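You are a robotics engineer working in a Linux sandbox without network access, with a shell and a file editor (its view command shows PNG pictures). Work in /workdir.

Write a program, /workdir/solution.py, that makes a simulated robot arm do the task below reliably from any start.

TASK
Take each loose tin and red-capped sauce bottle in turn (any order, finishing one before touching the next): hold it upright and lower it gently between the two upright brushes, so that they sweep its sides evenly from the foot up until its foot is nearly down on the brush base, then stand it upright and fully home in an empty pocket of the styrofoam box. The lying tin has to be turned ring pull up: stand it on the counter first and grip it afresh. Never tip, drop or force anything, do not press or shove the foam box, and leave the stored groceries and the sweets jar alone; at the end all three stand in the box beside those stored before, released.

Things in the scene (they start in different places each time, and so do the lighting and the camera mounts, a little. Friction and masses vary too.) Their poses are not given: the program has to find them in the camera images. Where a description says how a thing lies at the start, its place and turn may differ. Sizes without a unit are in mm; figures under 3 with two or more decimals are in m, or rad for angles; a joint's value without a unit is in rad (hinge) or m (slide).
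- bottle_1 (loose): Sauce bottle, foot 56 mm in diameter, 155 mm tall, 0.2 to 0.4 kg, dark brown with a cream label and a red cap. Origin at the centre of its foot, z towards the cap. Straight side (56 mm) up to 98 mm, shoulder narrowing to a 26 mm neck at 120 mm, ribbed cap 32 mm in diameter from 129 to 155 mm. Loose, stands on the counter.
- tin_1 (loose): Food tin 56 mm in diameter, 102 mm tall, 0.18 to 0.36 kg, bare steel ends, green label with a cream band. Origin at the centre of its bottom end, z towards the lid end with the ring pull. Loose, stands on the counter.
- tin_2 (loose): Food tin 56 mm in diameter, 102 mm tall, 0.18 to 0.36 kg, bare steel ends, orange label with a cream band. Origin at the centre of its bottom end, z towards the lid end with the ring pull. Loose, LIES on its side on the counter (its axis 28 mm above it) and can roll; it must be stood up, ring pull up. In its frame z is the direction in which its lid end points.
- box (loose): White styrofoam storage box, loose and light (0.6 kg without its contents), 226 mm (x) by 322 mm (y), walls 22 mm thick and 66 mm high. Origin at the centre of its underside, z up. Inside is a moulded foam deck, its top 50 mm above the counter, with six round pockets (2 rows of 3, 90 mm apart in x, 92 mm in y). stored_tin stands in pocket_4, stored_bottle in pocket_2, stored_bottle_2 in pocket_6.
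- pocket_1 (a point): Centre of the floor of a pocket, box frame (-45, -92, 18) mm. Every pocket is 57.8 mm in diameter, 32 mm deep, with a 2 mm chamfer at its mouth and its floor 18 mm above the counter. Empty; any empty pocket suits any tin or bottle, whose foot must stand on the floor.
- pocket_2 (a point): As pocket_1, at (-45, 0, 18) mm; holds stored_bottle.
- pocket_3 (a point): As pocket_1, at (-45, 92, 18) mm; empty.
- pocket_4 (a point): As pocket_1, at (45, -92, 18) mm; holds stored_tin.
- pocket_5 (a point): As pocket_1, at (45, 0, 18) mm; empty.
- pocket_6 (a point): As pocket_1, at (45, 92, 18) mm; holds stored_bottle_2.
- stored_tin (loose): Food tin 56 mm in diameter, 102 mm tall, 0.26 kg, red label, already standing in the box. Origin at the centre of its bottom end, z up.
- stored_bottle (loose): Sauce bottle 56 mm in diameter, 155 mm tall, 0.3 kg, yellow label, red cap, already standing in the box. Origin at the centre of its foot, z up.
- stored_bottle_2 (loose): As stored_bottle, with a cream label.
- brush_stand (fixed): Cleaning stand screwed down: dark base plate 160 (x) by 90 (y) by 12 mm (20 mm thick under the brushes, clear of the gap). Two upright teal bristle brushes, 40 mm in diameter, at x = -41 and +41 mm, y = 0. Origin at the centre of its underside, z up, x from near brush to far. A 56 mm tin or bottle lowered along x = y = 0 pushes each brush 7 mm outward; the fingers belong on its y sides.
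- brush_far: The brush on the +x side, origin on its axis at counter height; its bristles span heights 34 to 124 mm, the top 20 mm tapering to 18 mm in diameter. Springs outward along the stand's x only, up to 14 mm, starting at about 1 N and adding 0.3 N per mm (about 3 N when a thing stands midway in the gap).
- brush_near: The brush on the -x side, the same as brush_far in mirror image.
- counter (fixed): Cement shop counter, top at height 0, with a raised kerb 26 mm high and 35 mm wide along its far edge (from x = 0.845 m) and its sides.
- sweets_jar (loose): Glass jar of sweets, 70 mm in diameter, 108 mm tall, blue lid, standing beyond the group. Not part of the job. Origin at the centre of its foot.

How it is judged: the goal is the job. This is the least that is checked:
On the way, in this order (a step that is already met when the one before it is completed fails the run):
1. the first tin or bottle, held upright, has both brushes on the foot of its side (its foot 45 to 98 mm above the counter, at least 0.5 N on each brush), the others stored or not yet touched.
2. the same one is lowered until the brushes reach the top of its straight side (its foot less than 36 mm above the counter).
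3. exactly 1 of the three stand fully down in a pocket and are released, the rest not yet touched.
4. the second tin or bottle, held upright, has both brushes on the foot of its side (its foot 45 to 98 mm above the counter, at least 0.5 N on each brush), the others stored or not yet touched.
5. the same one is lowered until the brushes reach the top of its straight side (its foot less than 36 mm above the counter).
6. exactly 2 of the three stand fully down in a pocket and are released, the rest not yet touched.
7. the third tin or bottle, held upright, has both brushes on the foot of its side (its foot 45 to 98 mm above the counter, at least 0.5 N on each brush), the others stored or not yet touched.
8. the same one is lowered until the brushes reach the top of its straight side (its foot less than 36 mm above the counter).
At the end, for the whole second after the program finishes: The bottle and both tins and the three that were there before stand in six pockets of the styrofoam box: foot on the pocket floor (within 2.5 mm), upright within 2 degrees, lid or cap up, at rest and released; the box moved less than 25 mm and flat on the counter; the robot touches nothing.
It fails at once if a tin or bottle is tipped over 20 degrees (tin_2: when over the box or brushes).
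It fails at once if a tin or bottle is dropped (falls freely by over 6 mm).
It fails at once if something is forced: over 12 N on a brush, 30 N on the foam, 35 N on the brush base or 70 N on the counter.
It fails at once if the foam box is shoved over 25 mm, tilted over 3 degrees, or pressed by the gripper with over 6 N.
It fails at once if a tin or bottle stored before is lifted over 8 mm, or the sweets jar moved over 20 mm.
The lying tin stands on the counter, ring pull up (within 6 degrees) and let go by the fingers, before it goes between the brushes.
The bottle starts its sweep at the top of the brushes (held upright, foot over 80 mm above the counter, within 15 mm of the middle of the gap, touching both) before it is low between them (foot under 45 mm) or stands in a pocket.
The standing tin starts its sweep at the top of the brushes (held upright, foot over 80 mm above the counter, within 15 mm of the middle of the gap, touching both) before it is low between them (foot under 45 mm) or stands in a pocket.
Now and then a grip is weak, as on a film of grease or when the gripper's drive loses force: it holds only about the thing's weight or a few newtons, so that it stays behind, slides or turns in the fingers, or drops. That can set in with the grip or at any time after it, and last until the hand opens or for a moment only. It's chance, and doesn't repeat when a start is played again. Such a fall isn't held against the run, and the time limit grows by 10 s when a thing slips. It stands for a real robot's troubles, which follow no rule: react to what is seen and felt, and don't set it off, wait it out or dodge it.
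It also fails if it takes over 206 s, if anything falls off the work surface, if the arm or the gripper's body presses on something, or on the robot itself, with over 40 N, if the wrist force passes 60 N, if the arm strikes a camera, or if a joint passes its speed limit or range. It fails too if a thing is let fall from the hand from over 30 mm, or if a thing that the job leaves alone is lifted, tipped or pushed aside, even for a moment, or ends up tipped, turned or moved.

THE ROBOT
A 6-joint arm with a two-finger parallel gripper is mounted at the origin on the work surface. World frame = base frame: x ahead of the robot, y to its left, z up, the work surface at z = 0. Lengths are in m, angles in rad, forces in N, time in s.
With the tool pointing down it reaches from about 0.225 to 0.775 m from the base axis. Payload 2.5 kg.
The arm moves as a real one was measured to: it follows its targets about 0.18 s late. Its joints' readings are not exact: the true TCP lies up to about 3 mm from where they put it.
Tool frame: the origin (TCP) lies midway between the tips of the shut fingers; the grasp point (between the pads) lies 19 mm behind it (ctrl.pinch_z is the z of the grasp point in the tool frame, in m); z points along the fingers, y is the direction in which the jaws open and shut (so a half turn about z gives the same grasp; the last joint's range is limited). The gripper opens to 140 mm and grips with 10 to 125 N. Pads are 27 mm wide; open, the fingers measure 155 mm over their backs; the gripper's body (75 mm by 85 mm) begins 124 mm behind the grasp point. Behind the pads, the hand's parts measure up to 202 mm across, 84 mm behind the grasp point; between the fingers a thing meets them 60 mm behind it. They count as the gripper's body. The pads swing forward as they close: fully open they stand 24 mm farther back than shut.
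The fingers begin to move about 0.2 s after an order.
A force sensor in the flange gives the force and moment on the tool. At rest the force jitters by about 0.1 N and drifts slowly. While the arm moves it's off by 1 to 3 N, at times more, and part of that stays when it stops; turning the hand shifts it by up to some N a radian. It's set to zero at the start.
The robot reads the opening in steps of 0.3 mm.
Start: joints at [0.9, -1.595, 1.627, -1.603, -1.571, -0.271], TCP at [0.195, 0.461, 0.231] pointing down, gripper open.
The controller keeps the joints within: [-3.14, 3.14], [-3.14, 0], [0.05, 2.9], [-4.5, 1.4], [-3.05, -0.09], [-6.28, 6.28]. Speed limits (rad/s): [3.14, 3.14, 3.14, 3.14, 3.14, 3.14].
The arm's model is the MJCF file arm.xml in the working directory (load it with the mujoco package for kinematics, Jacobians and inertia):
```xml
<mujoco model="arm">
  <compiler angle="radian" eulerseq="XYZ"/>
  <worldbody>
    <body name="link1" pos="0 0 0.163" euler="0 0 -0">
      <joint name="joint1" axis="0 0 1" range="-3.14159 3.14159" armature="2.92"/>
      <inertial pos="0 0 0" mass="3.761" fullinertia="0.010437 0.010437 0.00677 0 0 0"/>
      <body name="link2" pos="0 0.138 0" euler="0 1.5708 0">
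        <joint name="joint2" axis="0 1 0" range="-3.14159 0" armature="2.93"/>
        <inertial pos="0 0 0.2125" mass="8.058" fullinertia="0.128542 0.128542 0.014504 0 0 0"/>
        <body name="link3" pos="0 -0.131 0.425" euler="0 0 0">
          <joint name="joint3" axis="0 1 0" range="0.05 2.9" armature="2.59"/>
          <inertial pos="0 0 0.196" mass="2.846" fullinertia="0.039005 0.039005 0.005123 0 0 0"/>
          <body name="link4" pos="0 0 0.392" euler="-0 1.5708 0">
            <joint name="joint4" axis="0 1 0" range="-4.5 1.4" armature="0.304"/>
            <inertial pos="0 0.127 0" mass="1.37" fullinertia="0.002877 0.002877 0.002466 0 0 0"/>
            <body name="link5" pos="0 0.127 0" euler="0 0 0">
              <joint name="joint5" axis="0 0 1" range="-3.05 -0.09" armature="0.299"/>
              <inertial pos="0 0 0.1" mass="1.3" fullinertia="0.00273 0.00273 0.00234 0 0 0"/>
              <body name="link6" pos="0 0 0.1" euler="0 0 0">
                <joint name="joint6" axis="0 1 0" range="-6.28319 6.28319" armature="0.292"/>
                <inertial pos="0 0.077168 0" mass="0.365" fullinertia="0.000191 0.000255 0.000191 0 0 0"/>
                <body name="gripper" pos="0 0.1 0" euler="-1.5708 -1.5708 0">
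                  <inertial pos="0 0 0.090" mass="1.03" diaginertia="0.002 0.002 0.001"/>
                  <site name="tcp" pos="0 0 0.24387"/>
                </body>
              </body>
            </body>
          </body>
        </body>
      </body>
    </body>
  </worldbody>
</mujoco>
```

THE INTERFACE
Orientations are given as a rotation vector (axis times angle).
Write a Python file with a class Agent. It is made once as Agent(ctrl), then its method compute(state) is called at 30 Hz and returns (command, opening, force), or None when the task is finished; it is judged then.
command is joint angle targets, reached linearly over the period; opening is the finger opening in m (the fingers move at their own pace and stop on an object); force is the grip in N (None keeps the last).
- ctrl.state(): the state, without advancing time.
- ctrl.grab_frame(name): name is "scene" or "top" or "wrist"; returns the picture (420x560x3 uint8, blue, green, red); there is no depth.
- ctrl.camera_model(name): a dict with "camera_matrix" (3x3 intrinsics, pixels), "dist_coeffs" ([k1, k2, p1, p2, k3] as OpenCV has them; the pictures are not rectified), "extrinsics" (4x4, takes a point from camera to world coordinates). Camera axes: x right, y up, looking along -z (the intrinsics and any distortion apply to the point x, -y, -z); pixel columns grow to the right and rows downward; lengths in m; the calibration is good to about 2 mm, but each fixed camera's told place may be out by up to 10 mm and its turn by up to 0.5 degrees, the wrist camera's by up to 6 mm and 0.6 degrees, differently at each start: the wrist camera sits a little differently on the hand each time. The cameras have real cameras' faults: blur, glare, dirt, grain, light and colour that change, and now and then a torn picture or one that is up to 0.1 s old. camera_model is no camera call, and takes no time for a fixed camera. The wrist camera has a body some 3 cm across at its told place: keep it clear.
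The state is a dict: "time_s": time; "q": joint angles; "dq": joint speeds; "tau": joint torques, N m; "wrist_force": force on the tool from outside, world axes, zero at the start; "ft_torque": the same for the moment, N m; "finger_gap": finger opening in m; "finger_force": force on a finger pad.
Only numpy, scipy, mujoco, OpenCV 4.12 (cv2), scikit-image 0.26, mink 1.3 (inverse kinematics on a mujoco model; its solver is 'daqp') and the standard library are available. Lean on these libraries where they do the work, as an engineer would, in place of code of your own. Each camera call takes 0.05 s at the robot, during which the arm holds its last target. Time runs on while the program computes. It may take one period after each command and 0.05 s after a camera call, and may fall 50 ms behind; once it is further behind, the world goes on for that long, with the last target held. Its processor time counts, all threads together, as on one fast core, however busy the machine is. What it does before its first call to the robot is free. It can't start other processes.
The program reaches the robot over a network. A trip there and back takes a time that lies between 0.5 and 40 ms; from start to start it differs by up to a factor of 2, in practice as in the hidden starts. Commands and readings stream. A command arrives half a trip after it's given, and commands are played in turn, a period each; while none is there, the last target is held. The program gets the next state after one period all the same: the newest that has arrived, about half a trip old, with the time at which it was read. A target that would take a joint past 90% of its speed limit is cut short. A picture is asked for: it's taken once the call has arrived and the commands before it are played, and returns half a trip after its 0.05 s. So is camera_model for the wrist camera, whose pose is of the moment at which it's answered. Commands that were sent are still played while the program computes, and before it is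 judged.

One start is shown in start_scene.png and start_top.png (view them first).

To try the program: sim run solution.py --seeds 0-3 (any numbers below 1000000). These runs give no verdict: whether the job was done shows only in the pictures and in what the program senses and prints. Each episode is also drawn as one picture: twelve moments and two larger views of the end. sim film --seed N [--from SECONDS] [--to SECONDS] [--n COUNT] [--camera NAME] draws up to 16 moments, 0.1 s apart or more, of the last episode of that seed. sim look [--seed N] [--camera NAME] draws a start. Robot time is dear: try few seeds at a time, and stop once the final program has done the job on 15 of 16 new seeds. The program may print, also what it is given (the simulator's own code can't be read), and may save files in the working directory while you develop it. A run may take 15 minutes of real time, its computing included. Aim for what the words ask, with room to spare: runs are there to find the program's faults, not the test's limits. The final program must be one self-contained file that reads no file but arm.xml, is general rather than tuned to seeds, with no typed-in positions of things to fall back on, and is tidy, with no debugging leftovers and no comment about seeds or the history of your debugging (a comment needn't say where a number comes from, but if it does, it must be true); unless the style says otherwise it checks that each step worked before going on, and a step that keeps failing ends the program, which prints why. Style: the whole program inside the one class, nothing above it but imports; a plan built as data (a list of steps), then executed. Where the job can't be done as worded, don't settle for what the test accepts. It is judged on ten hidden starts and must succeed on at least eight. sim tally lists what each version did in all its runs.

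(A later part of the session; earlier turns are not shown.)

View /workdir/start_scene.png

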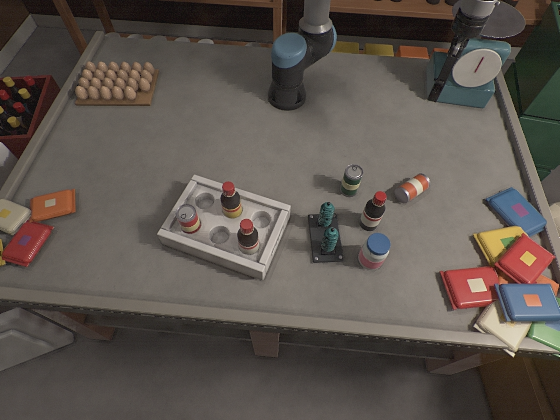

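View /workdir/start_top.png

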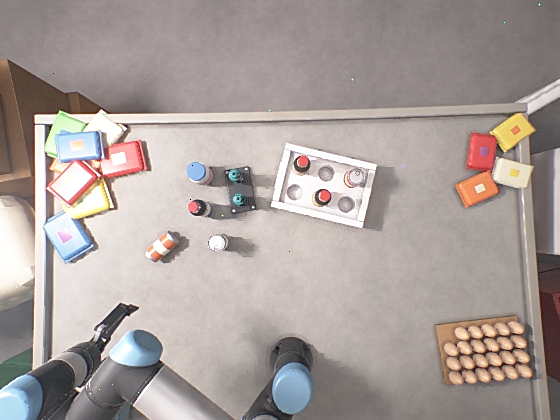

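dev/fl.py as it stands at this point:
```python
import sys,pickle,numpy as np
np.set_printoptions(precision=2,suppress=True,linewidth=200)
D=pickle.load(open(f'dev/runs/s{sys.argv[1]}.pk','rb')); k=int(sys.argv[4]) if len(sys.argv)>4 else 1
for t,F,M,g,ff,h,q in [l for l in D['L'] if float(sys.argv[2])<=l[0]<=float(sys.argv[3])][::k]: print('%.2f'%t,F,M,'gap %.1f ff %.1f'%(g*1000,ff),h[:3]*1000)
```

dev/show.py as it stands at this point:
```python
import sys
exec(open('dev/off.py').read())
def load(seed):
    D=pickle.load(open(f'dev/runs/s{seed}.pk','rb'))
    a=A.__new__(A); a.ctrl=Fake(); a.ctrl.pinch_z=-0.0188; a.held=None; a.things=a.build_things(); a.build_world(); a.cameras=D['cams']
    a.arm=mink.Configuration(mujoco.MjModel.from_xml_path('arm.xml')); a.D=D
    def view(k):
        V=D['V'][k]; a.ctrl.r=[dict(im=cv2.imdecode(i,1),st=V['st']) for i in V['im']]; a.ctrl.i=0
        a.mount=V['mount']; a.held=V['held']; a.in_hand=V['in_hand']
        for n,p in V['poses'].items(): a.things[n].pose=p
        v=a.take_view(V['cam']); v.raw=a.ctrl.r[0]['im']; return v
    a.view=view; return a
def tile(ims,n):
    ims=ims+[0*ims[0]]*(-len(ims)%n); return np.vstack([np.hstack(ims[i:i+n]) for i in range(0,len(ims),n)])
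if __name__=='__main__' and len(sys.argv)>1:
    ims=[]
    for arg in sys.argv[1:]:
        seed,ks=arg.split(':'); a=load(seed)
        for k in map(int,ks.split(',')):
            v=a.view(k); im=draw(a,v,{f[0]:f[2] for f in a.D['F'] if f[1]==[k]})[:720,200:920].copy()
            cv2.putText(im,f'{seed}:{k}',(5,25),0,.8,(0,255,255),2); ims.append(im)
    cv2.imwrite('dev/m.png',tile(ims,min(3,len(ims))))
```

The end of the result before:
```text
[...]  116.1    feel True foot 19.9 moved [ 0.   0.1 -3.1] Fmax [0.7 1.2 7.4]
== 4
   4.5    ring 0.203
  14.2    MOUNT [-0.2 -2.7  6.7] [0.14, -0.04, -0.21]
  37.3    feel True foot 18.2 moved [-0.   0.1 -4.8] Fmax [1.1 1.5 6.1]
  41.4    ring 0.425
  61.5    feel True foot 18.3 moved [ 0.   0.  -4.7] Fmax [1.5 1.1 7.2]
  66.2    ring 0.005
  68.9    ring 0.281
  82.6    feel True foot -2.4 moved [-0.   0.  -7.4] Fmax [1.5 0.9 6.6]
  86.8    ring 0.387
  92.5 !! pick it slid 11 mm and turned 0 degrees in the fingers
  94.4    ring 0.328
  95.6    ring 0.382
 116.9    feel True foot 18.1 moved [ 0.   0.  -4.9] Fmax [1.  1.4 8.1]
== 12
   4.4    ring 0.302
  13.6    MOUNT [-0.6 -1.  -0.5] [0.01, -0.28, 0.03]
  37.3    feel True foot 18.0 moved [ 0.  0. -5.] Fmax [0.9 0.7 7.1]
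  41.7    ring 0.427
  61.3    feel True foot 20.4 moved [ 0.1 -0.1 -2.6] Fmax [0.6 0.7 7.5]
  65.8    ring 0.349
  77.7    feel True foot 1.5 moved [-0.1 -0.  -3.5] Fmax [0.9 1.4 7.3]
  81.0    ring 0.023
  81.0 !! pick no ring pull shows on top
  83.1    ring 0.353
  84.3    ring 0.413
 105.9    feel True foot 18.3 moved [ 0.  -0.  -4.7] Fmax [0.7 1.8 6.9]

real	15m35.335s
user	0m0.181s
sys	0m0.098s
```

```bash
cd /workdir; awk '$1>64' dev/runs/s9.txt | cut -c1-130; echo; awk '$1>76 && $1<85' dev/runs/s12.txt; awk '$1>84 && $1<96' dev/runs/s4.txt; grep "fit stand" dev/runs/s9.txt; python dev/fl.py 9 69.5 73.5 3
```

```text
  66.5    fit tin_2 [27] [382.4 287.3  28. ] yaw 163.6 share 0.82 col 0.91
  66.5    ring 0.187
  68.1    fit tin_2 [28] [383.5 286.9  28. ] yaw 163.5 share 0.78 col 0.89
  69.8 close_on tin_2 [339.3 300.   14.5 163.5  40. ]
  70.5    fit tin_2 [29] [383.8 287.3  28.3] yaw 163.5 share 0.67 col 0.51
  71.4    inhand [ 18.8   0.3 -33.3] 50.0 -> [ 20.4   0.3 -31.4] 48.9 like 0.90
  73.0    feel True foot 29.5 moved [ 0.1  0.  -6.3] Fmax [1.5 0.5 6.8]
  73.0 release [339.4 300.   20.2 163.5  40. ]
  73.4 !! stand_up it slid 3 mm and turned 1 degrees in the fingers
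  73.4 recover tin_2 [339.4 300.   20.2 163.5  40. ]
  76.3    fit tin_2 [31] [381.2 289.   28. ] yaw 163.2 share 0.73 col 0.59
  76.3 stand_up tin_2 [290.1 314.6 200.  163.5   0. ]
  78.4    fit tin_2 [32] [380.6 288.8  28. ] yaw 163.7 share 0.83 col 0.90
  78.4    ring 0.232
  79.9    fit tin_2 [33] [381.8 288.3  28. ] yaw 163.6 share 0.83 col 0.89
  81.7 close_on tin_2 [337.5 301.3  14.5 163.6  40. ]
  82.4    fit tin_2 [34] [382.  288.7  28.3] yaw 163.6 share 0.65 col 0.52
  83.3    inhand [ 18.8   0.3 -33.4] 50.0 -> [ 18.8   0.3 -33.4] 50.0 like 0.98
  83.3 set_down [337.5 301.3  26.5 163.6  40. ]
  87.9    inhand [ 18.8   0.3 -33.4] 50.0 -> [ 19.    0.3 -33.2] 50.6 like 0.74
  89.4    feel False foot 5.0 moved [  0.   0. -15.] Fmax [1.1 0.8 0.7]
  90.9    feel True foot -1.6 moved [ 0.   0.1 -6.6] Fmax [1.5 1.6 9.3]
  91.0 release [326.2 314.8  44.5 118.6 -50. ]
  92.1 pick tin_2 [355.5 260.9  95.9 118.6 -50. ]
  94.9    fit tin_2 [37] [334.9 301.8  -1.6] yaw 118.6 share 0.78 col 0.12
  94.9    ring 0.211
  96.5 close_on tin_2 [334.9 301.8  55.7 185.3   0. ]
  97.2    fit tin_2 [38] [334.  302.4  -1.3] yaw 118.6 share 0.82 col 0.09
  98.1    inhand [  1.    0.6 -24.7] -0.0 -> [  1.    0.6 -24.7] -0.0 like 0.99
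  98.1 sweep tin_2 [334.9 301.8  67.7 185.3   0. ]
 100.6    inhand [  1.    0.6 -24.7] -0.0 -> [  1.    0.6 -24.7] -0.0 like 0.86
 100.6    fit stand [40] [580.3 113.1  -0. ] yaw 5.1 share 0.71 col 0.47
 102.0    feel True foot 121.4 moved [  0.4   0.  -13.6] Fmax [ 1.4  0.5 18.6]
 102.0 !! sweep it jammed between the brushes
 102.0 recover tin_2 [581.8 112.6 178.7 185.2   0.1]
 103.2 !! recover the hand met something unexpected
 103.2 recover tin_2 [582.  112.7 173.2 185.1   0.1]
 103.4    inhand [  1.    0.6 -24.7] -0.0 -> [  1.    0.6 -24.7] -0.0 like 0.85
 108.3    feel False foot 17.0 moved [  0.    0.  -98.9] Fmax [1.3 1.3 2.7]
 109.8    feel True foot 11.0 moved [ 0.5 -0.  -6. ] Fmax [0.9 0.7 6.6]
 109.9 release [581.9 112.6  68.3 185.2   0.1]
 112.0    fit tin_2 [42] [580.3 113.1  27.1] yaw 0.0 share 0.52 col 0.10
 112.0    ring 0.244
 112.0 stand_up tin_2 [581.7 112.6 200.  185.2   0. ]
 112.0 pick tin_2 [581.7 112.6 200.  185.2   0. ]
 113.1    fit tin_2 [43] [584.1 113.2  27.1] yaw 0.0 share 0.77 col 0.14
 113.1    ring 0.298
 114.7 close_on tin_2 [584.1 113.2  84.4 185.2   0. ]
 115.5    fit tin_2 [44] [584.4 113.3  27.6] yaw 0.0 share 0.70 col 0.13
 116.4    inhand [  0.    0.2 -24.7] -0.0 -> [  0.    0.2 -24.2] -0.0 like 0.89
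 116.4 sweep tin_2 [584.1 113.2  96.4 185.2   0. ]
 117.8    inhand [  0.    0.2 -24.7] -0.0 -> [  0.    0.2 -24.7] -0.0 like 0.86
 117.8    fit stand [46] [580.3 113.1  -0. ] yaw 5.1 share 0.72 col 0.46
 121.6    feel True foot 27.2 moved [   0.8    0.  -107.8] Fmax [ 4.5  1.2 33.1]
 121.6 !! sweep it jammed between the brushes
 121.6 recover tin_2 [581.2 112.9  84.5 185.1   0.1]
 122.7 !! recover the hand met something unexpected

  76.8    feel False foot 5.0 moved [  0.   0. -15.] Fmax [1.1 1.2 1. ]
  77.7    feel True foot 1.5 moved [-0.1 -0.  -3.5] Fmax [0.9 1.4 7.3]
  77.8 release [410.  457.   44.9 143.  -49.4]
  78.8 pick tin_2 [458.6 420.5  97.  143.  -49.4]
  81.0    fit tin_2 [32] [427.3 448.8   1.5] yaw -37.0 share 0.67 col 0.25
  81.0    ring 0.023
  81.0 !! pick no ring pull shows on top
  81.0 recover tin_2 [421.1 449.5 135.8 169.    0. ]
  83.1    fit tin_2 [33] [420.6 450.5   0. ] yaw 0.0 share 0.80 col 0.16
  83.1    ring 0.353
  83.1 stand_up tin_2 [421.1 449.5 200.  169.    0. ]
  83.1 pick tin_2 [421.1 449.5 200.  169.    0. ]
  84.3    fit tin_2 [34] [420.1 450.7   0. ] yaw 0.0 share 0.79 col 0.22
  84.3    ring 0.413
  86.8    fit tin_2 [33] [508.1 322.6  -2.4] yaw -73.3 share 0.84 col 0.24
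  86.8    ring 0.387
  88.4 close_on tin_2 [508.1 322.6  54.9 195.3   0. ]
  89.1    fit tin_2 [34] [508.  323.4  -2.2] yaw -73.3 share 0.85 col 0.34
  90.0    inhand [  0.1   0.8 -24.7] -0.0 -> [  0.1   0.8 -13.7] -0.0 like 0.96
  92.1    feel False foot -13.4 moved [  0.   0. -12.] Fmax [1.1 0.5 4.9]
  92.1 release [508.1 322.6  54.9 195.3   0. ]
  92.5 !! pick it slid 11 mm and turned 0 degrees in the fingers
  92.5 recover tin_2 [508.1 322.6  54.9 195.3   0. ]
  94.4    fit tin_2 [36] [508.1 323.2   0. ] yaw 0.0 share 0.85 col 0.21
  94.4    ring 0.328
  94.4 stand_up tin_2 [508.1 322.6 200.  195.3   0. ]
  94.4 pick tin_2 [508.1 322.6 200.  195.3   0. ]
  95.6    fit tin_2 [37] [507.8 323.4   0. ] yaw 0.0 share 0.80 col 0.24
  95.6    ring 0.382
   6.7    fit stand [4] [587.  111.4  -0. ] yaw 5.4 share 0.74 col 0.83
  14.6    fit stand [4] [585.3 113.9  -0. ] yaw 4.9 share 0.72 col 0.83
  22.6    fit stand [12] [581.  112.7  -0. ] yaw 5.2 share 0.70 col 0.50
  47.6    fit stand [21] [580.5 113.   -0. ] yaw 5.3 share 0.68 col 0.49
 100.6    fit stand [40] [580.3 113.1  -0. ] yaw 5.1 share 0.71 col 0.47
 117.8    fit stand [46] [580.3 113.1  -0. ] yaw 5.1 share 0.72 col 0.46
69.51 [-2.53  2.96 -0.76] [ 0.31  1.15 -0.04] gap 76.1 ff 0.0 [339.26 300.02  14.53]
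69.61 [-1.94  2.78 -0.23] [ 0.3   1.18 -0.03] gap 76.1 ff 0.0 [339.26 300.02  14.53]
69.71 [-2.52  2.89 -0.41] [ 0.3   1.15 -0.03] gap 76.1 ff 0.0 [339.26 300.02  14.53]
69.81 [-2.84  2.84 -0.65] [ 0.32  1.16 -0.02] gap 76.1 ff 0.0 [339.26 300.02  14.53]
69.91 [-2.74  2.55 -0.32] [ 0.32  1.16 -0.02] gap 76.1 ff 0.0 [339.26 300.02  14.53]
70.01 [-2.48  2.78 -0.43] [ 0.3   1.15 -0.03] gap 76.1 ff 0.0 [339.26 300.02  14.53]
70.11 [-2.5   2.92 -0.6 ] [ 0.32  1.16 -0.02] gap 71.2 ff 0.0 [339.26 300.02  14.53]
70.21 [-2.45  2.62 -0.17] [ 0.31  1.13 -0.04] gap 63.2 ff 0.0 [339.26 300.02  14.53]
70.31 [-1.45  2.57  0.75] [ 0.13  0.87 -0.1 ] gap 55.6 ff 9.8 [339.26 300.02  14.53]
70.41 [-2.68  2.4   2.49] [ 0.11  0.68 -0.08] gap 53.4 ff 60.5 [339.26 300.02  14.53]
70.51 [-2.38  2.47  2.39] [ 0.12  0.66 -0.05] gap 53.4 ff 60.6 [339.26 300.02  14.59]
70.78 [-1.67  3.12  0.47] [0.28 0.75 0.04] gap 54.0 ff 43.6 [339.26 300.02  17.05]
70.88 [-2.12  3.26 -2.59] [ 0.45  1.59 -0.03] gap 54.0 ff 43.5 [339.26 300.02  22.37]
70.97 [-1.37  2.86 -3.82] [ 0.44  1.58 -0.03] gap 54.0 ff 42.0 [339.26 300.02  26.1 ]
71.08 [-2.02  2.96 -2.7 ] [ 0.44  1.55 -0.02] gap 54.0 ff 40.1 [339.26 300.02  26.53]
71.17 [-2.87  2.21 -2.39] [ 0.44  1.49 -0.02] gap 54.0 ff 39.8 [339.26 300.02  26.53]
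71.28 [-2.09  2.25 -2.67] [ 0.43  1.53 -0.03] gap 54.0 ff 39.8 [339.26 300.02  26.53]
71.38 [-2.29  2.67 -2.65] [ 0.42  1.52 -0.04] gap 54.0 ff 39.8 [339.26 300.02  26.53]
71.94 [-2.51  2.51 -2.44] [ 0.43  1.55 -0.05] gap 53.7 ff 43.4 [339.26 300.02  26.53]
72.04 [-2.37  2.44 -2.49] [ 0.43  1.53 -0.03] gap 53.7 ff 43.4 [339.26 300.02  26.26]
72.14 [-2.43  2.56 -2.69] [ 0.43  1.56 -0.04] gap 53.7 ff 43.4 [339.26 300.02  25.46]
72.24 [-2.63  2.5  -2.49] [ 0.43  1.54 -0.02] gap 53.7 ff 43.4 [339.26 300.02  24.66]
72.34 [-2.49  2.98 -2.47] [ 0.43  1.54 -0.03] gap 53.7 ff 43.4 [339.26 300.02  23.86]
72.44 [-2.31  2.39 -2.57] [ 0.45  1.55 -0.03] gap 53.7 ff 43.4 [339.26 300.02  23.06]
72.54 [-2.43  2.39 -2.43] [ 0.44  1.55 -0.05] gap 53.7 ff 43.4 [339.26 300.02  22.26]
72.64 [-2.1   2.42 -3.08] [ 0.44  1.54 -0.03] gap 53.7 ff 43.4 [339.26 300.02  21.46]
72.74 [-1.99  2.17 -2.83] [ 0.44  1.54 -0.02] gap 53.7 ff 43.4 [339.26 300.02  20.66]
72.84 [-1.91  2.47 -2.53] [ 0.43  1.55 -0.02] gap 53.7 ff 43.4 [339.26 300.02  19.86]
72.94 [-2.17  2.25 -0.97] [ 0.36  1.33 -0.02] gap 53.7 ff 43.3 [339.26 300.02  19.06]
73.04 [-3.61  2.23  4.24] [-0.05  0.62 -0.19] gap 53.7 ff 43.8 [339.39 300.04  20.18]
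73.14 [-3.85  2.28  3.96] [ 0.05  0.58 -0.11] gap 53.7 ff 44.3 [339.39 300.04  20.18]
73.24 [-1.82  2.51 -0.74] [0.37 1.06 0.04] gap 53.7 ff 43.9 [339.39 300.04  20.18]
73.34 [-2.61  2.1  -0.43] [ 0.33  1.17 -0.04] gap 59.3 ff 0.0 [339.39 300.04  20.18]
73.44 [-2.36  2.57 -0.66] [ 0.33  1.18 -0.02] gap 69.1 ff 0.0 [339.39 300.04  20.18]
```

```bash
cd /workdir; python dev/show.py 9:4,12,40,42,43,29 12:32,31 9:37; python dev/fl.py 6 72.5 75 3;  python dev/fl.py 4 88.9 92.5 4; python dev/fl.py 9 101.6 103.3 2
```

View /workdir/dev/m.png

```text
72.51 [ 0.46 -4.87  2.62] [0.71 0.83 0.12] gap 68.5 ff 0.0 [544.01 445.73  14.53]
72.61 [ 0.63 -4.72  2.78] [0.72 0.83 0.12] gap 60.5 ff 0.0 [544.01 445.73  14.53]
72.71 [-0.64 -4.83  5.22] [ 0.36  0.92 -0.13] gap 54.0 ff 46.8 [544.01 445.73  14.53]
72.81 [-0.09 -4.77  5.38] [0.34 0.69 0.01] gap 53.4 ff 60.1 [544.01 445.73  14.53]
73.08 [ 0.59 -4.33  3.6 ] [0.69 0.68 0.16] gap 55.0 ff 20.4 [544.01 445.73  14.95]
73.18 [ 1.31 -3.88  2.48] [0.9  0.68 0.28] gap 55.0 ff 20.3 [544.01 445.73  18.69]
73.28 [ 0.44 -4.96  0.05] [1.01 1.   0.12] gap 55.0 ff 19.8 [544.01 445.73  24.01]
73.38 [ 0.22 -4.54 -0.45] [1.2  1.22 0.11] gap 52.8 ff 66.5 [544.01 445.73  26.47]
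73.48 [ 0.77 -5.36 -0.68] [1.17 1.16 0.11] gap 52.8 ff 66.5 [544.01 445.73  26.53]
73.58 [ 0.92 -4.9  -0.34] [1.17 1.15 0.11] gap 52.8 ff 66.5 [544.01 445.73  26.53]
73.68 [ 0.69 -4.74 -0.38] [1.17 1.18 0.11] gap 52.8 ff 66.5 [544.01 445.73  26.53]
73.78 [ 0.68 -4.66 -0.6 ] [1.19 1.17 0.11] gap 52.8 ff 66.5 [544.01 445.73  26.53]
74.06 [ 0.78 -4.88 -0.79] [1.19 1.19 0.12] gap 52.8 ff 66.5 [544.01 445.73  26.53]
74.16 [ 0.53 -4.74 -0.69] [1.18 1.17 0.12] gap 52.8 ff 66.5 [544.01 445.73  25.73]
74.26 [ 0.58 -4.6  -0.57] [1.19 1.16 0.11] gap 52.8 ff 66.5 [544.01 445.73  24.93]
74.36 [ 0.73 -4.57 -0.37] [1.18 1.19 0.12] gap 52.8 ff 66.5 [544.01 445.73  24.13]
74.46 [ 0.77 -4.74 -0.26] [1.2  1.19 0.11] gap 52.8 ff 66.5 [544.01 445.73  23.33]
74.56 [ 0.79 -4.63 -0.45] [1.21 1.18 0.11] gap 52.8 ff 66.5 [544.01 445.73  22.53]
74.66 [ 0.81 -5.06 -0.11] [1.18 1.19 0.1 ] gap 52.8 ff 66.5 [544.01 445.73  21.73]
74.76 [ 0.76 -5.38 -0.23] [1.17 1.18 0.12] gap 52.8 ff 66.5 [544.01 445.73  20.93]
74.86 [ 0.86 -5.3  -0.04] [1.16 1.2  0.13] gap 52.8 ff 66.5 [544.01 445.73  20.13]
74.96 [ 1.04 -4.65 -0.08] [1.18 1.17 0.13] gap 52.8 ff 66.5 [544.01 445.73  19.33]
88.92 [4.36 0.99 8.22] [ 0.01  0.34 -0.03] gap 55.6 ff 12.5 [508.13 322.59  54.9 ]
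89.05 [4.42 0.59 5.03] [-0.23  0.13 -0.05] gap 54.0 ff 59.3 [508.13 322.59  54.9 ]
89.36 [5.51 1.15 1.66] [ 0.08 -0.31 -0.04] gap 55.3 ff 17.6 [508.13 322.59  56.14]
89.49 [ 5.47  1.01 -1.95] [ 0.09 -0.27 -0.03] gap 55.3 ff 17.4 [508.13 322.59  62.74]
89.62 [ 5.41  0.14 -2.45] [ 0.03 -0.14 -0.03] gap 55.3 ff 15.9 [508.13 322.59  66.84]
89.76 [ 4.89  0.97 -1.34] [ 0.03 -0.13 -0.03] gap 55.3 ff 14.3 [508.13 322.59  66.9 ]
89.89 [ 4.87  1.32 -1.94] [ 0.06 -0.16 -0.02] gap 55.3 ff 16.7 [508.13 322.59  66.9 ]
90.03 [ 5.    1.02 -1.92] [ 0.05 -0.18 -0.04] gap 55.3 ff 17.6 [508.13 322.59  66.9 ]
90.33 [ 5.1   1.21 -1.97] [ 0.08 -0.22 -0.05] gap 55.3 ff 17.6 [508.13 322.59  66.63]
90.47 [4.44 1.17 0.23] [-0.    0.04 -0.02] gap 55.3 ff 17.8 [508.13 322.59  65.57]
90.60 [4.42 1.04 1.25] [ 0.04 -0.09 -0.04] gap 55.3 ff 18.0 [508.13 322.59  64.5 ]
90.73 [4.34 1.36 1.95] [ 0.06 -0.14 -0.04] gap 55.3 ff 18.5 [508.13 322.59  63.43]
90.87 [5.01 1.24 2.38] [ 0.08 -0.14 -0.04] gap 55.3 ff 18.9 [508.13 322.59  62.37]
91.00 [4.82 1.5  2.24] [ 0.05 -0.14 -0.04] gap 55.3 ff 19.4 [508.13 322.59  61.3 ]
91.13 [4.44 1.12 2.42] [ 0.07 -0.13 -0.04] gap 55.3 ff 19.9 [508.13 322.59  60.23]
91.27 [5.03 0.9  2.  ] [ 0.07 -0.14 -0.04] gap 55.3 ff 18.5 [508.13 322.59  59.17]
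91.40 [5.3  0.91 1.92] [ 0.06 -0.13 -0.05] gap 55.3 ff 17.6 [508.13 322.59  58.1 ]
91.53 [4.74 1.09 2.13] [ 0.07 -0.15 -0.03] gap 55.3 ff 17.6 [508.13 322.59  57.03]
91.67 [4.82 1.25 1.98] [ 0.08 -0.15 -0.03] gap 55.3 ff 17.6 [508.13 322.59  55.97]
91.80 [5.1  1.38 2.42] [ 0.07 -0.15 -0.04] gap 55.3 ff 17.6 [508.13 322.59  54.9 ]
91.93 [4.82 1.31 2.2 ] [ 0.08 -0.15 -0.05] gap 55.3 ff 17.6 [508.13 322.59  54.9 ]
92.07 [5.17 1.42 1.91] [ 0.07 -0.13 -0.03] gap 55.3 ff 17.6 [508.13 322.59  54.9 ]
92.20 [4.79 1.24 2.14] [ 0.06 -0.14 -0.03] gap 55.3 ff 17.6 [508.13 322.59  54.9 ]
92.33 [4.95 1.2  2.31] [ 0.07 -0.15 -0.03] gap 55.3 ff 17.6 [508.13 322.59  54.9 ]
92.47 [4.92 0.27 0.28] [ 0.   -0.14 -0.05] gap 64.2 ff 0.0 [508.13 322.59  54.9 ]
101.60 [-3.15  2.57 -1.72] [-0.03 -0.02  0.01] gap 54.0 ff 60.0 [581.37 112.64 185.63]
101.67 [-2.76  2.61 -2.4 ] [-0.03 -0.03  0.  ] gap 54.0 ff 60.0 [581.37 112.64 182.96]
101.73 [-3.36  2.07 -1.72] [-0.01 -0.03  0.  ] gap 54.0 ff 60.0 [581.37 112.64 180.29]
101.80 [-3.39  2.54 -2.51] [-0.03 -0.03  0.01] gap 54.0 ff 60.0 [581.37 112.64 177.63]
101.87 [-3.07  2.42 -2.37] [-0.02 -0.   -0.01] gap 54.0 ff 60.0 [581.37 112.64 174.96]
101.93 [-2.76  2.31 -2.4 ] [-0.01 -0.03 -0.  ] gap 54.0 ff 60.0 [581.37 112.64 172.29]
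102.00 [-2.45  2.78 16.52] [0.13 0.51 0.  ] gap 54.0 ff 61.0 [581.8  112.65 178.74]
102.07 [-0.75  2.46 -1.55] [-0.03 -0.53  0.  ] gap 54.0 ff 60.3 [581.8  112.65 178.74]
102.13 [-1.27  2.67 -2.35] [ 0.05 -0.55  0.  ] gap 54.0 ff 60.3 [581.8  112.65 178.74]
102.20 [-1.3   2.47 -1.51] [ 0.02 -0.51  0.02] gap 54.0 ff 60.3 [581.8  112.65 178.74]
102.27 [-2.14  3.05 -2.02] [ 0.02 -0.42  0.03] gap 54.0 ff 60.3 [581.8  112.65 178.74]
102.33 [-2.21  3.17 -1.88] [ 0.01 -0.41  0.01] gap 54.0 ff 60.3 [581.85 112.65 178.05]
102.40 [-2.49  3.28 -1.75] [ 0.02 -0.4   0.01] gap 54.0 ff 60.3 [581.94 112.68 175.73]
102.47 [-2.48  2.73 -0.89] [ 0.01 -0.38  0.01] gap 54.0 ff 60.3 [582.02 112.71 173.41]
102.53 [-2.27  3.11 -1.02] [ 0.03 -0.46 -0.  ] gap 54.0 ff 60.3 [582.03 112.71 173.23]
102.60 [-2.26  3.19 -1.08] [ 0.03 -0.52 -0.  ] gap 54.0 ff 60.3 [582.03 112.71 173.23]
102.67 [-1.55  2.87 -0.54] [ 0.03 -0.59  0.01] gap 54.0 ff 60.3 [582.03 112.71 173.23]
102.73 [-1.2   2.89 -0.29] [ 0.04 -0.62  0.02] gap 54.0 ff 60.3 [582.03 112.71 173.23]
102.80 [-1.3   3.12 -0.36] [ 0.05 -0.62  0.01] gap 54.0 ff 60.3 [582.03 112.71 173.23]
102.87 [-1.18  2.98 -0.27] [ 0.05 -0.63  0.02] gap 54.0 ff 60.3 [582.03 112.71 173.23]
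102.93 [-1.38  2.73 -0.46] [ 0.03 -0.62  0.01] gap 54.0 ff 60.3 [582.03 112.71 173.23]
103.00 [-1.41  3.08 -0.68] [ 0.04 -0.62  0.02] gap 54.0 ff 60.3 [582.03 112.71 173.23]
103.07 [-1.36  2.65 -0.52] [ 0.03 -0.63 -0.01] gap 54.0 ff 60.3 [582.03 112.71 173.23]
103.13 [-1.39  2.89 -0.46] [ 0.03 -0.63 -0.02] gap 54.0 ff 60.3 [582.03 112.71 173.23]
103.20 [-1.46  2.69 -0.54] [ 0.04 -0.62  0.  ] gap 54.0 ff 60.3 [582.03 112.71 173.23]
103.27 [-1.33  3.   -0.26] [ 0.05 -0.64 -0.  ] gap 54.0 ff 60.3 [582.03 112.71 173.23]
```

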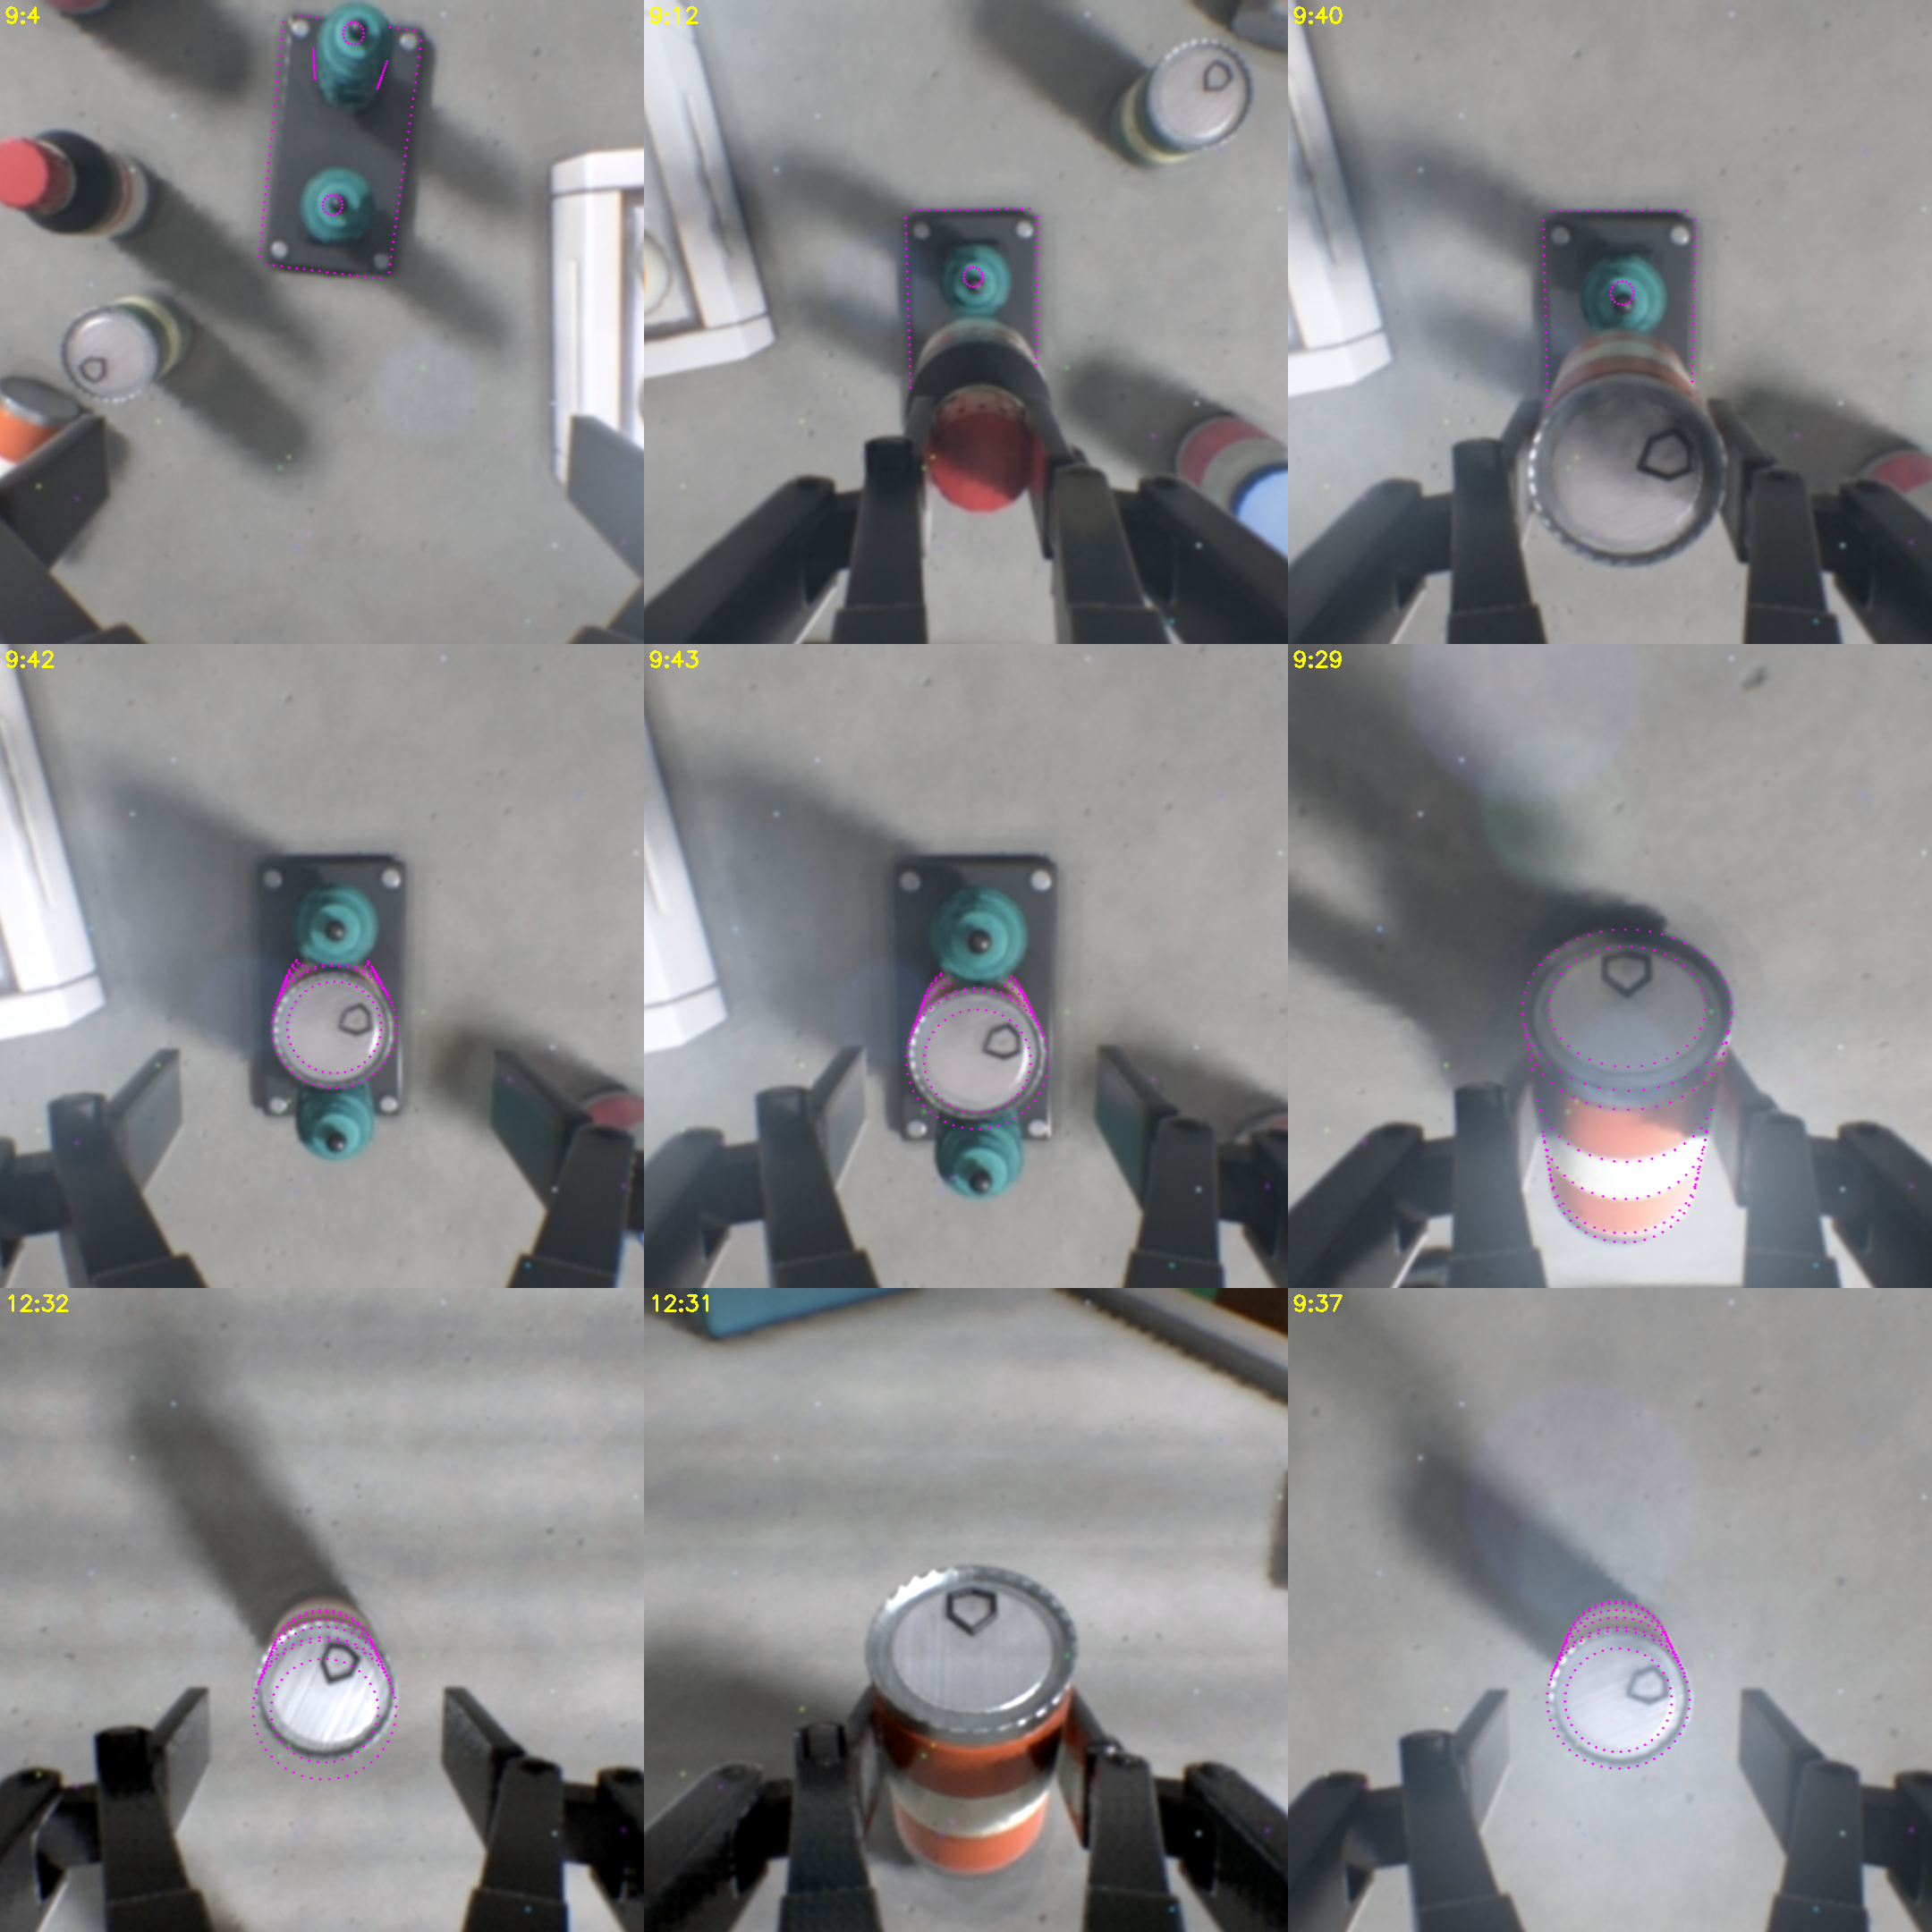

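```bash
cd /workdir; cat > dev/t6.py <<'E'
import sys; sys.argv=['x']
exec(open('dev/show.py').read())
from scipy.ndimage import maximum_filter
for seed in (0,9,6,4,12):
  a=load(seed)
  for n,ks,p,sh,m in a.D['F']:
    V=a.D['V'][ks[0]]
    if n[:3]!='tin' or V['held'] or p[2,2]<.9 or p[2,3]>.02: continue
    v=a.view(ks[0]); a.mount=m; p=a.rigid((*p[:2,3],0 if p[2,3]<.008 else .018))
    g=a.grid((.012,.012,0,0,0,0),(.001,1)); P=a.shifted(p,a.centre_frame(n,p),g); pts,nr=a.outline(v,n,p); out=''
    top=pts[:,2]>.1
    for sel,wc in ((pts[:,2]>-1,1),(pts[:,2]>-1,0),(top,0),(top&(np.hypot(*pts[:,:2].T)>.025),0)):
        S=(a.edge_match(v,(pts[sel],nr[sel]),P,v.fine)+wc*a.colour_match(v,n,P)).reshape(25,25); b=S.argmax(); d=np.linalg.norm(g[:,:2]-g[b,:2],axis=1)
        out+=' | (%3d %3d) %.2f/%.2f'%(*(g[b,:2]*1000).round(),S.max(),S.ravel()[d>.004].max())
    print(seed,ks[0],n,out)
a=load(9); v=a.view(42); p=a.rigid((.585,.1135,0),(0,0,np.radians(5)))
a=load(4); ks=[f[1][0] for f in a.D['F'] if f[0]=='stand']
cv2.imwrite('dev/m.png',tile([cv2.resize(a.view(k).raw[y:y+200,190:370],None,fx=4,fy=4,interpolation=cv2.INTER_CUBIC) for k,y in ((ks[0],0),(ks[2],70),(ks[2]+1,70))],3))
E
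python dev/t6.py; grep "fit stand" dev/runs/s{0,4,6,12}.txt
```

View /workdir/dev/m.png

```text
0 2 tin_1  | (  0   0) 0.61/0.55 | (  0   0) 0.55/0.49 | (  0   2) 0.57/0.41 | (  0   1) 0.62/0.44
0 2 tin_1  | (  0   0) 0.61/0.55 | (  0   0) 0.55/0.49 | (  0   1) 0.58/0.41 | (  0   0) 0.64/0.44
0 17 tin_1  | ( -1  -1) 0.55/0.50 | (  0   0) 0.42/0.40 | (  1   1) 0.49/0.32 | (  0   0) 0.55/0.44
0 26 tin_1  | ( -4  -1) 0.45/0.45 | (  4   0) 0.38/0.38 | ( -3  -1) 0.35/0.33 | (  4  -1) 0.42/0.35
0 27 tin_1  | ( -4  -1) 0.46/0.45 | ( -4  -1) 0.40/0.39 | ( -3   1) 0.39/0.34 | (  4  -1) 0.42/0.40
0 34 tin_2  | ( -1  -1) 0.82/0.68 | (  0   0) 0.49/0.44 | (  0   0) 0.55/0.41 | (  0  -1) 0.60/0.45
0 44 tin_2  | (  0   0) 0.72/0.61 | (  0   0) 0.47/0.45 | (  4   2) 0.42/0.35 | (  1   0) 0.53/0.45
0 45 tin_2  | (  0   0) 0.48/0.42 | (  0   0) 0.34/0.31 | (  5   3) 0.31/0.26 | (  2   1) 0.40/0.30
0 50 tin_2  | ( -2   2) 0.65/0.63 | ( -3  -2) 0.41/0.40 | ( -3  -1) 0.38/0.37 | (  4  -2) 0.45/0.45
9 2 tin_1  | (  1   0) 0.79/0.60 | (  0   0) 0.52/0.43 | ( -1   0) 0.58/0.43 | ( -1   0) 0.63/0.50
9 2 tin_1  | (  1   0) 0.79/0.60 | (  0   0) 0.52/0.43 | (  0   0) 0.58/0.43 | ( -1   0) 0.63/0.50
9 18 tin_1  | (  0   0) 0.59/0.51 | (  2  -1) 0.49/0.43 | ( -1   0) 0.46/0.41 | ( -1   0) 0.57/0.50
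9 26 tin_1  | (  0   0) 0.56/0.52 | (  0   0) 0.49/0.46 | (  0   0) 0.49/0.41 | ( -1   0) 0.55/0.49
9 37 tin_2  | (  0   0) 0.53/0.48 | (  2  -1) 0.42/0.37 | ( -2   1) 0.38/0.38 | ( -1   0) 0.48/0.44
6 4 tin_1  | (  0   0) 0.62/0.55 | (  0   0) 0.54/0.49 | (  0   0) 0.59/0.49 | (  0   0) 0.60/0.50
6 4 tin_1  | (  0   0) 0.61/0.56 | (  0   0) 0.54/0.50 | (  0   0) 0.58/0.50 | (  0   0) 0.61/0.51
6 19 tin_1  | (  0   0) 0.61/0.50 | (  0   0) 0.50/0.42 | (  0   0) 0.59/0.42 | (  1   0) 0.58/0.47
6 27 tin_1  | (  0   0) 0.54/0.54 | (  3   3) 0.47/0.47 | (  0   0) 0.51/0.45 | ( -3   8) 0.48/0.47
6 38 tin_2  | (  0   0) 0.63/0.50 | (  0   0) 0.53/0.43 | (  0   0) 0.62/0.42 | (  0   0) 0.60/0.50
6 46 tin_2  | (  1   1) 0.69/0.69 | (  3   4) 0.53/0.51 | (  1   1) 0.53/0.51 | ( -3   0) 0.53/0.52
4 2 tin_1  | (  0   0) 0.72/0.66 | (  0   0) 0.61/0.59 | (  0   1) 0.72/0.57 | (  0   0) 0.68/0.60
4 2 tin_1  | (  0   0) 0.72/0.67 | (  0   0) 0.62/0.60 | (  0   0) 0.72/0.59 | (  0   0) 0.71/0.61
4 18 tin_1  | (  0   0) 0.82/0.68 | (  0   0) 0.63/0.53 | (  0   0) 0.69/0.52 | (  1   0) 0.66/0.50
4 26 tin_1  | (  1   0) 0.83/0.75 | (  1   0) 0.65/0.59 | (  1   0) 0.68/0.59 | (  1   0) 0.60/0.58
4 33 tin_2  | (  0   0) 0.82/0.61 | (  0   0) 0.58/0.49 | ( -1   0) 0.62/0.42 | ( -1  -1) 0.57/0.47
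4 36 tin_2  | (  0   0) 0.82/0.67 | (  0   0) 0.61/0.55 | (  0   0) 0.66/0.50 | (  0   0) 0.61/0.53
4 37 tin_2  | (  0   0) 0.83/0.62 | (  0   0) 0.59/0.50 | (  0   0) 0.63/0.44 | (  0   0) 0.58/0.52
4 45 tin_2  | ( -1   0) 0.72/0.63 | ( -1   0) 0.61/0.52 | ( -1   0) 0.68/0.45 | ( -1  -1) 0.64/0.50
12 3 tin_1  | (  0   0) 0.77/0.70 | (  0   0) 0.64/0.59 | (  0   0) 0.61/0.56 | (  3  -2) 0.61/0.58
12 3 tin_1  | (  0   0) 0.76/0.69 | (  0   0) 0.64/0.59 | (  0   0) 0.61/0.56 | (  3  -2) 0.61/0.58
12 18 tin_1  | (  0   0) 0.70/0.61 | (  0   0) 0.55/0.52 | (  0   0) 0.60/0.49 | ( -1   0) 0.67/0.57
12 26 tin_1  | ( -1   1) 0.66/0.57 | ( -1   1) 0.58/0.50 | ( -1   1) 0.55/0.46 | ( -3   3) 0.55/0.54
12 32 tin_2  | ( -7   2) 0.81/0.69 | ( -7   2) 0.60/0.49 | ( -8   2) 0.61/0.47 | ( -8   1) 0.62/0.52
12 33 tin_2  | (  0   0) 0.75/0.64 | (  0   0) 0.58/0.48 | ( -1   0) 0.61/0.47 | ( -1  -1) 0.59/0.56
12 34 tin_2  | (  0   0) 0.82/0.70 | (  0   0) 0.59/0.48 | (  0   0) 0.62/0.46 | ( -1  -1) 0.62/0.51
12 42 tin_2  | (  0   0) 0.82/0.69 | (  0   0) 0.66/0.55 | ( -1   0) 0.64/0.53 | ( -7   1) 0.58/0.58
dev/runs/s0.txt:   4.4    fit stand [2] [465.6 161.9  -0. ] yaw -155.9 share 0.71 col 0.86
dev/runs/s0.txt:  13.0    fit stand [2] [469.4 163.5  -0. ] yaw -156.2 share 0.71 col 0.86
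dev/runs/s0.txt:  21.2    fit stand [11] [466.7 162.7  -0. ] yaw -156.1 share 0.84 col 0.56
dev/runs/s0.txt:  46.1    fit stand [20] [466.6 162.8  -0. ] yaw -156.5 share 0.94 col 0.55
dev/runs/s0.txt:  91.5    fit stand [37] [466.5 162.8  -0. ] yaw -156.6 share 0.91 col 0.54
dev/runs/s4.txt:   6.0    fit stand [4] [609.4  89.7   0. ] yaw -165.2 share 0.66 col 0.94
dev/runs/s4.txt:  14.2    fit stand [4] [609.7  89.    0. ] yaw -165.4 share 0.74 col 0.94
dev/runs/s4.txt:  22.1    fit stand [12] [610.   87.2   0. ] yaw -165.2 share 0.74 col 0.60
dev/runs/s4.txt:  47.0    fit stand [21] [609.7  86.9   0. ] yaw -164.7 share 0.80 col 0.57
dev/runs/s4.txt: 101.3    fit stand [40] [610.5  84.7   0. ] yaw -171.7 share 0.71 col 0.58
dev/runs/s6.txt:   7.3    fit stand [5] [600.4 180.5   0. ] yaw 176.2 share 0.68 col 0.92
dev/runs/s6.txt:  15.4    fit stand [5] [601.8 182.    0. ] yaw 176.2 share 0.72 col 0.91
dev/runs/s6.txt:  24.6    fit stand [13] [600.5 180.2   0. ] yaw 176.3 share 0.83 col 0.52
dev/runs/s6.txt:  49.0    fit stand [22] [601.6 180.3   0. ] yaw 176.2 share 0.96 col 0.51
dev/runs/s6.txt: 100.9    fit stand [41] [601.1 180.1   0. ] yaw 176.3 share 0.82 col 0.49
dev/runs/s12.txt:   5.9    fit stand [4] [585.1   4.6   0. ] yaw 168.8 share 0.78 col 0.84
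dev/runs/s12.txt:  13.6    fit stand [4] [584.2   3.3   0. ] yaw 169.0 share 0.77 col 0.84
dev/runs/s12.txt:  22.1    fit stand [12] [583.5   3.3   0. ] yaw 168.9 share 0.78 col 0.57
dev/runs/s12.txt:  47.3    fit stand [21] [583.7   3.5   0. ] yaw 169.0 share 0.86 col 0.57
dev/runs/s12.txt:  90.4    fit stand [37] [583.7   3.5   0. ] yaw 169.0 share 0.83 col 0.52
```

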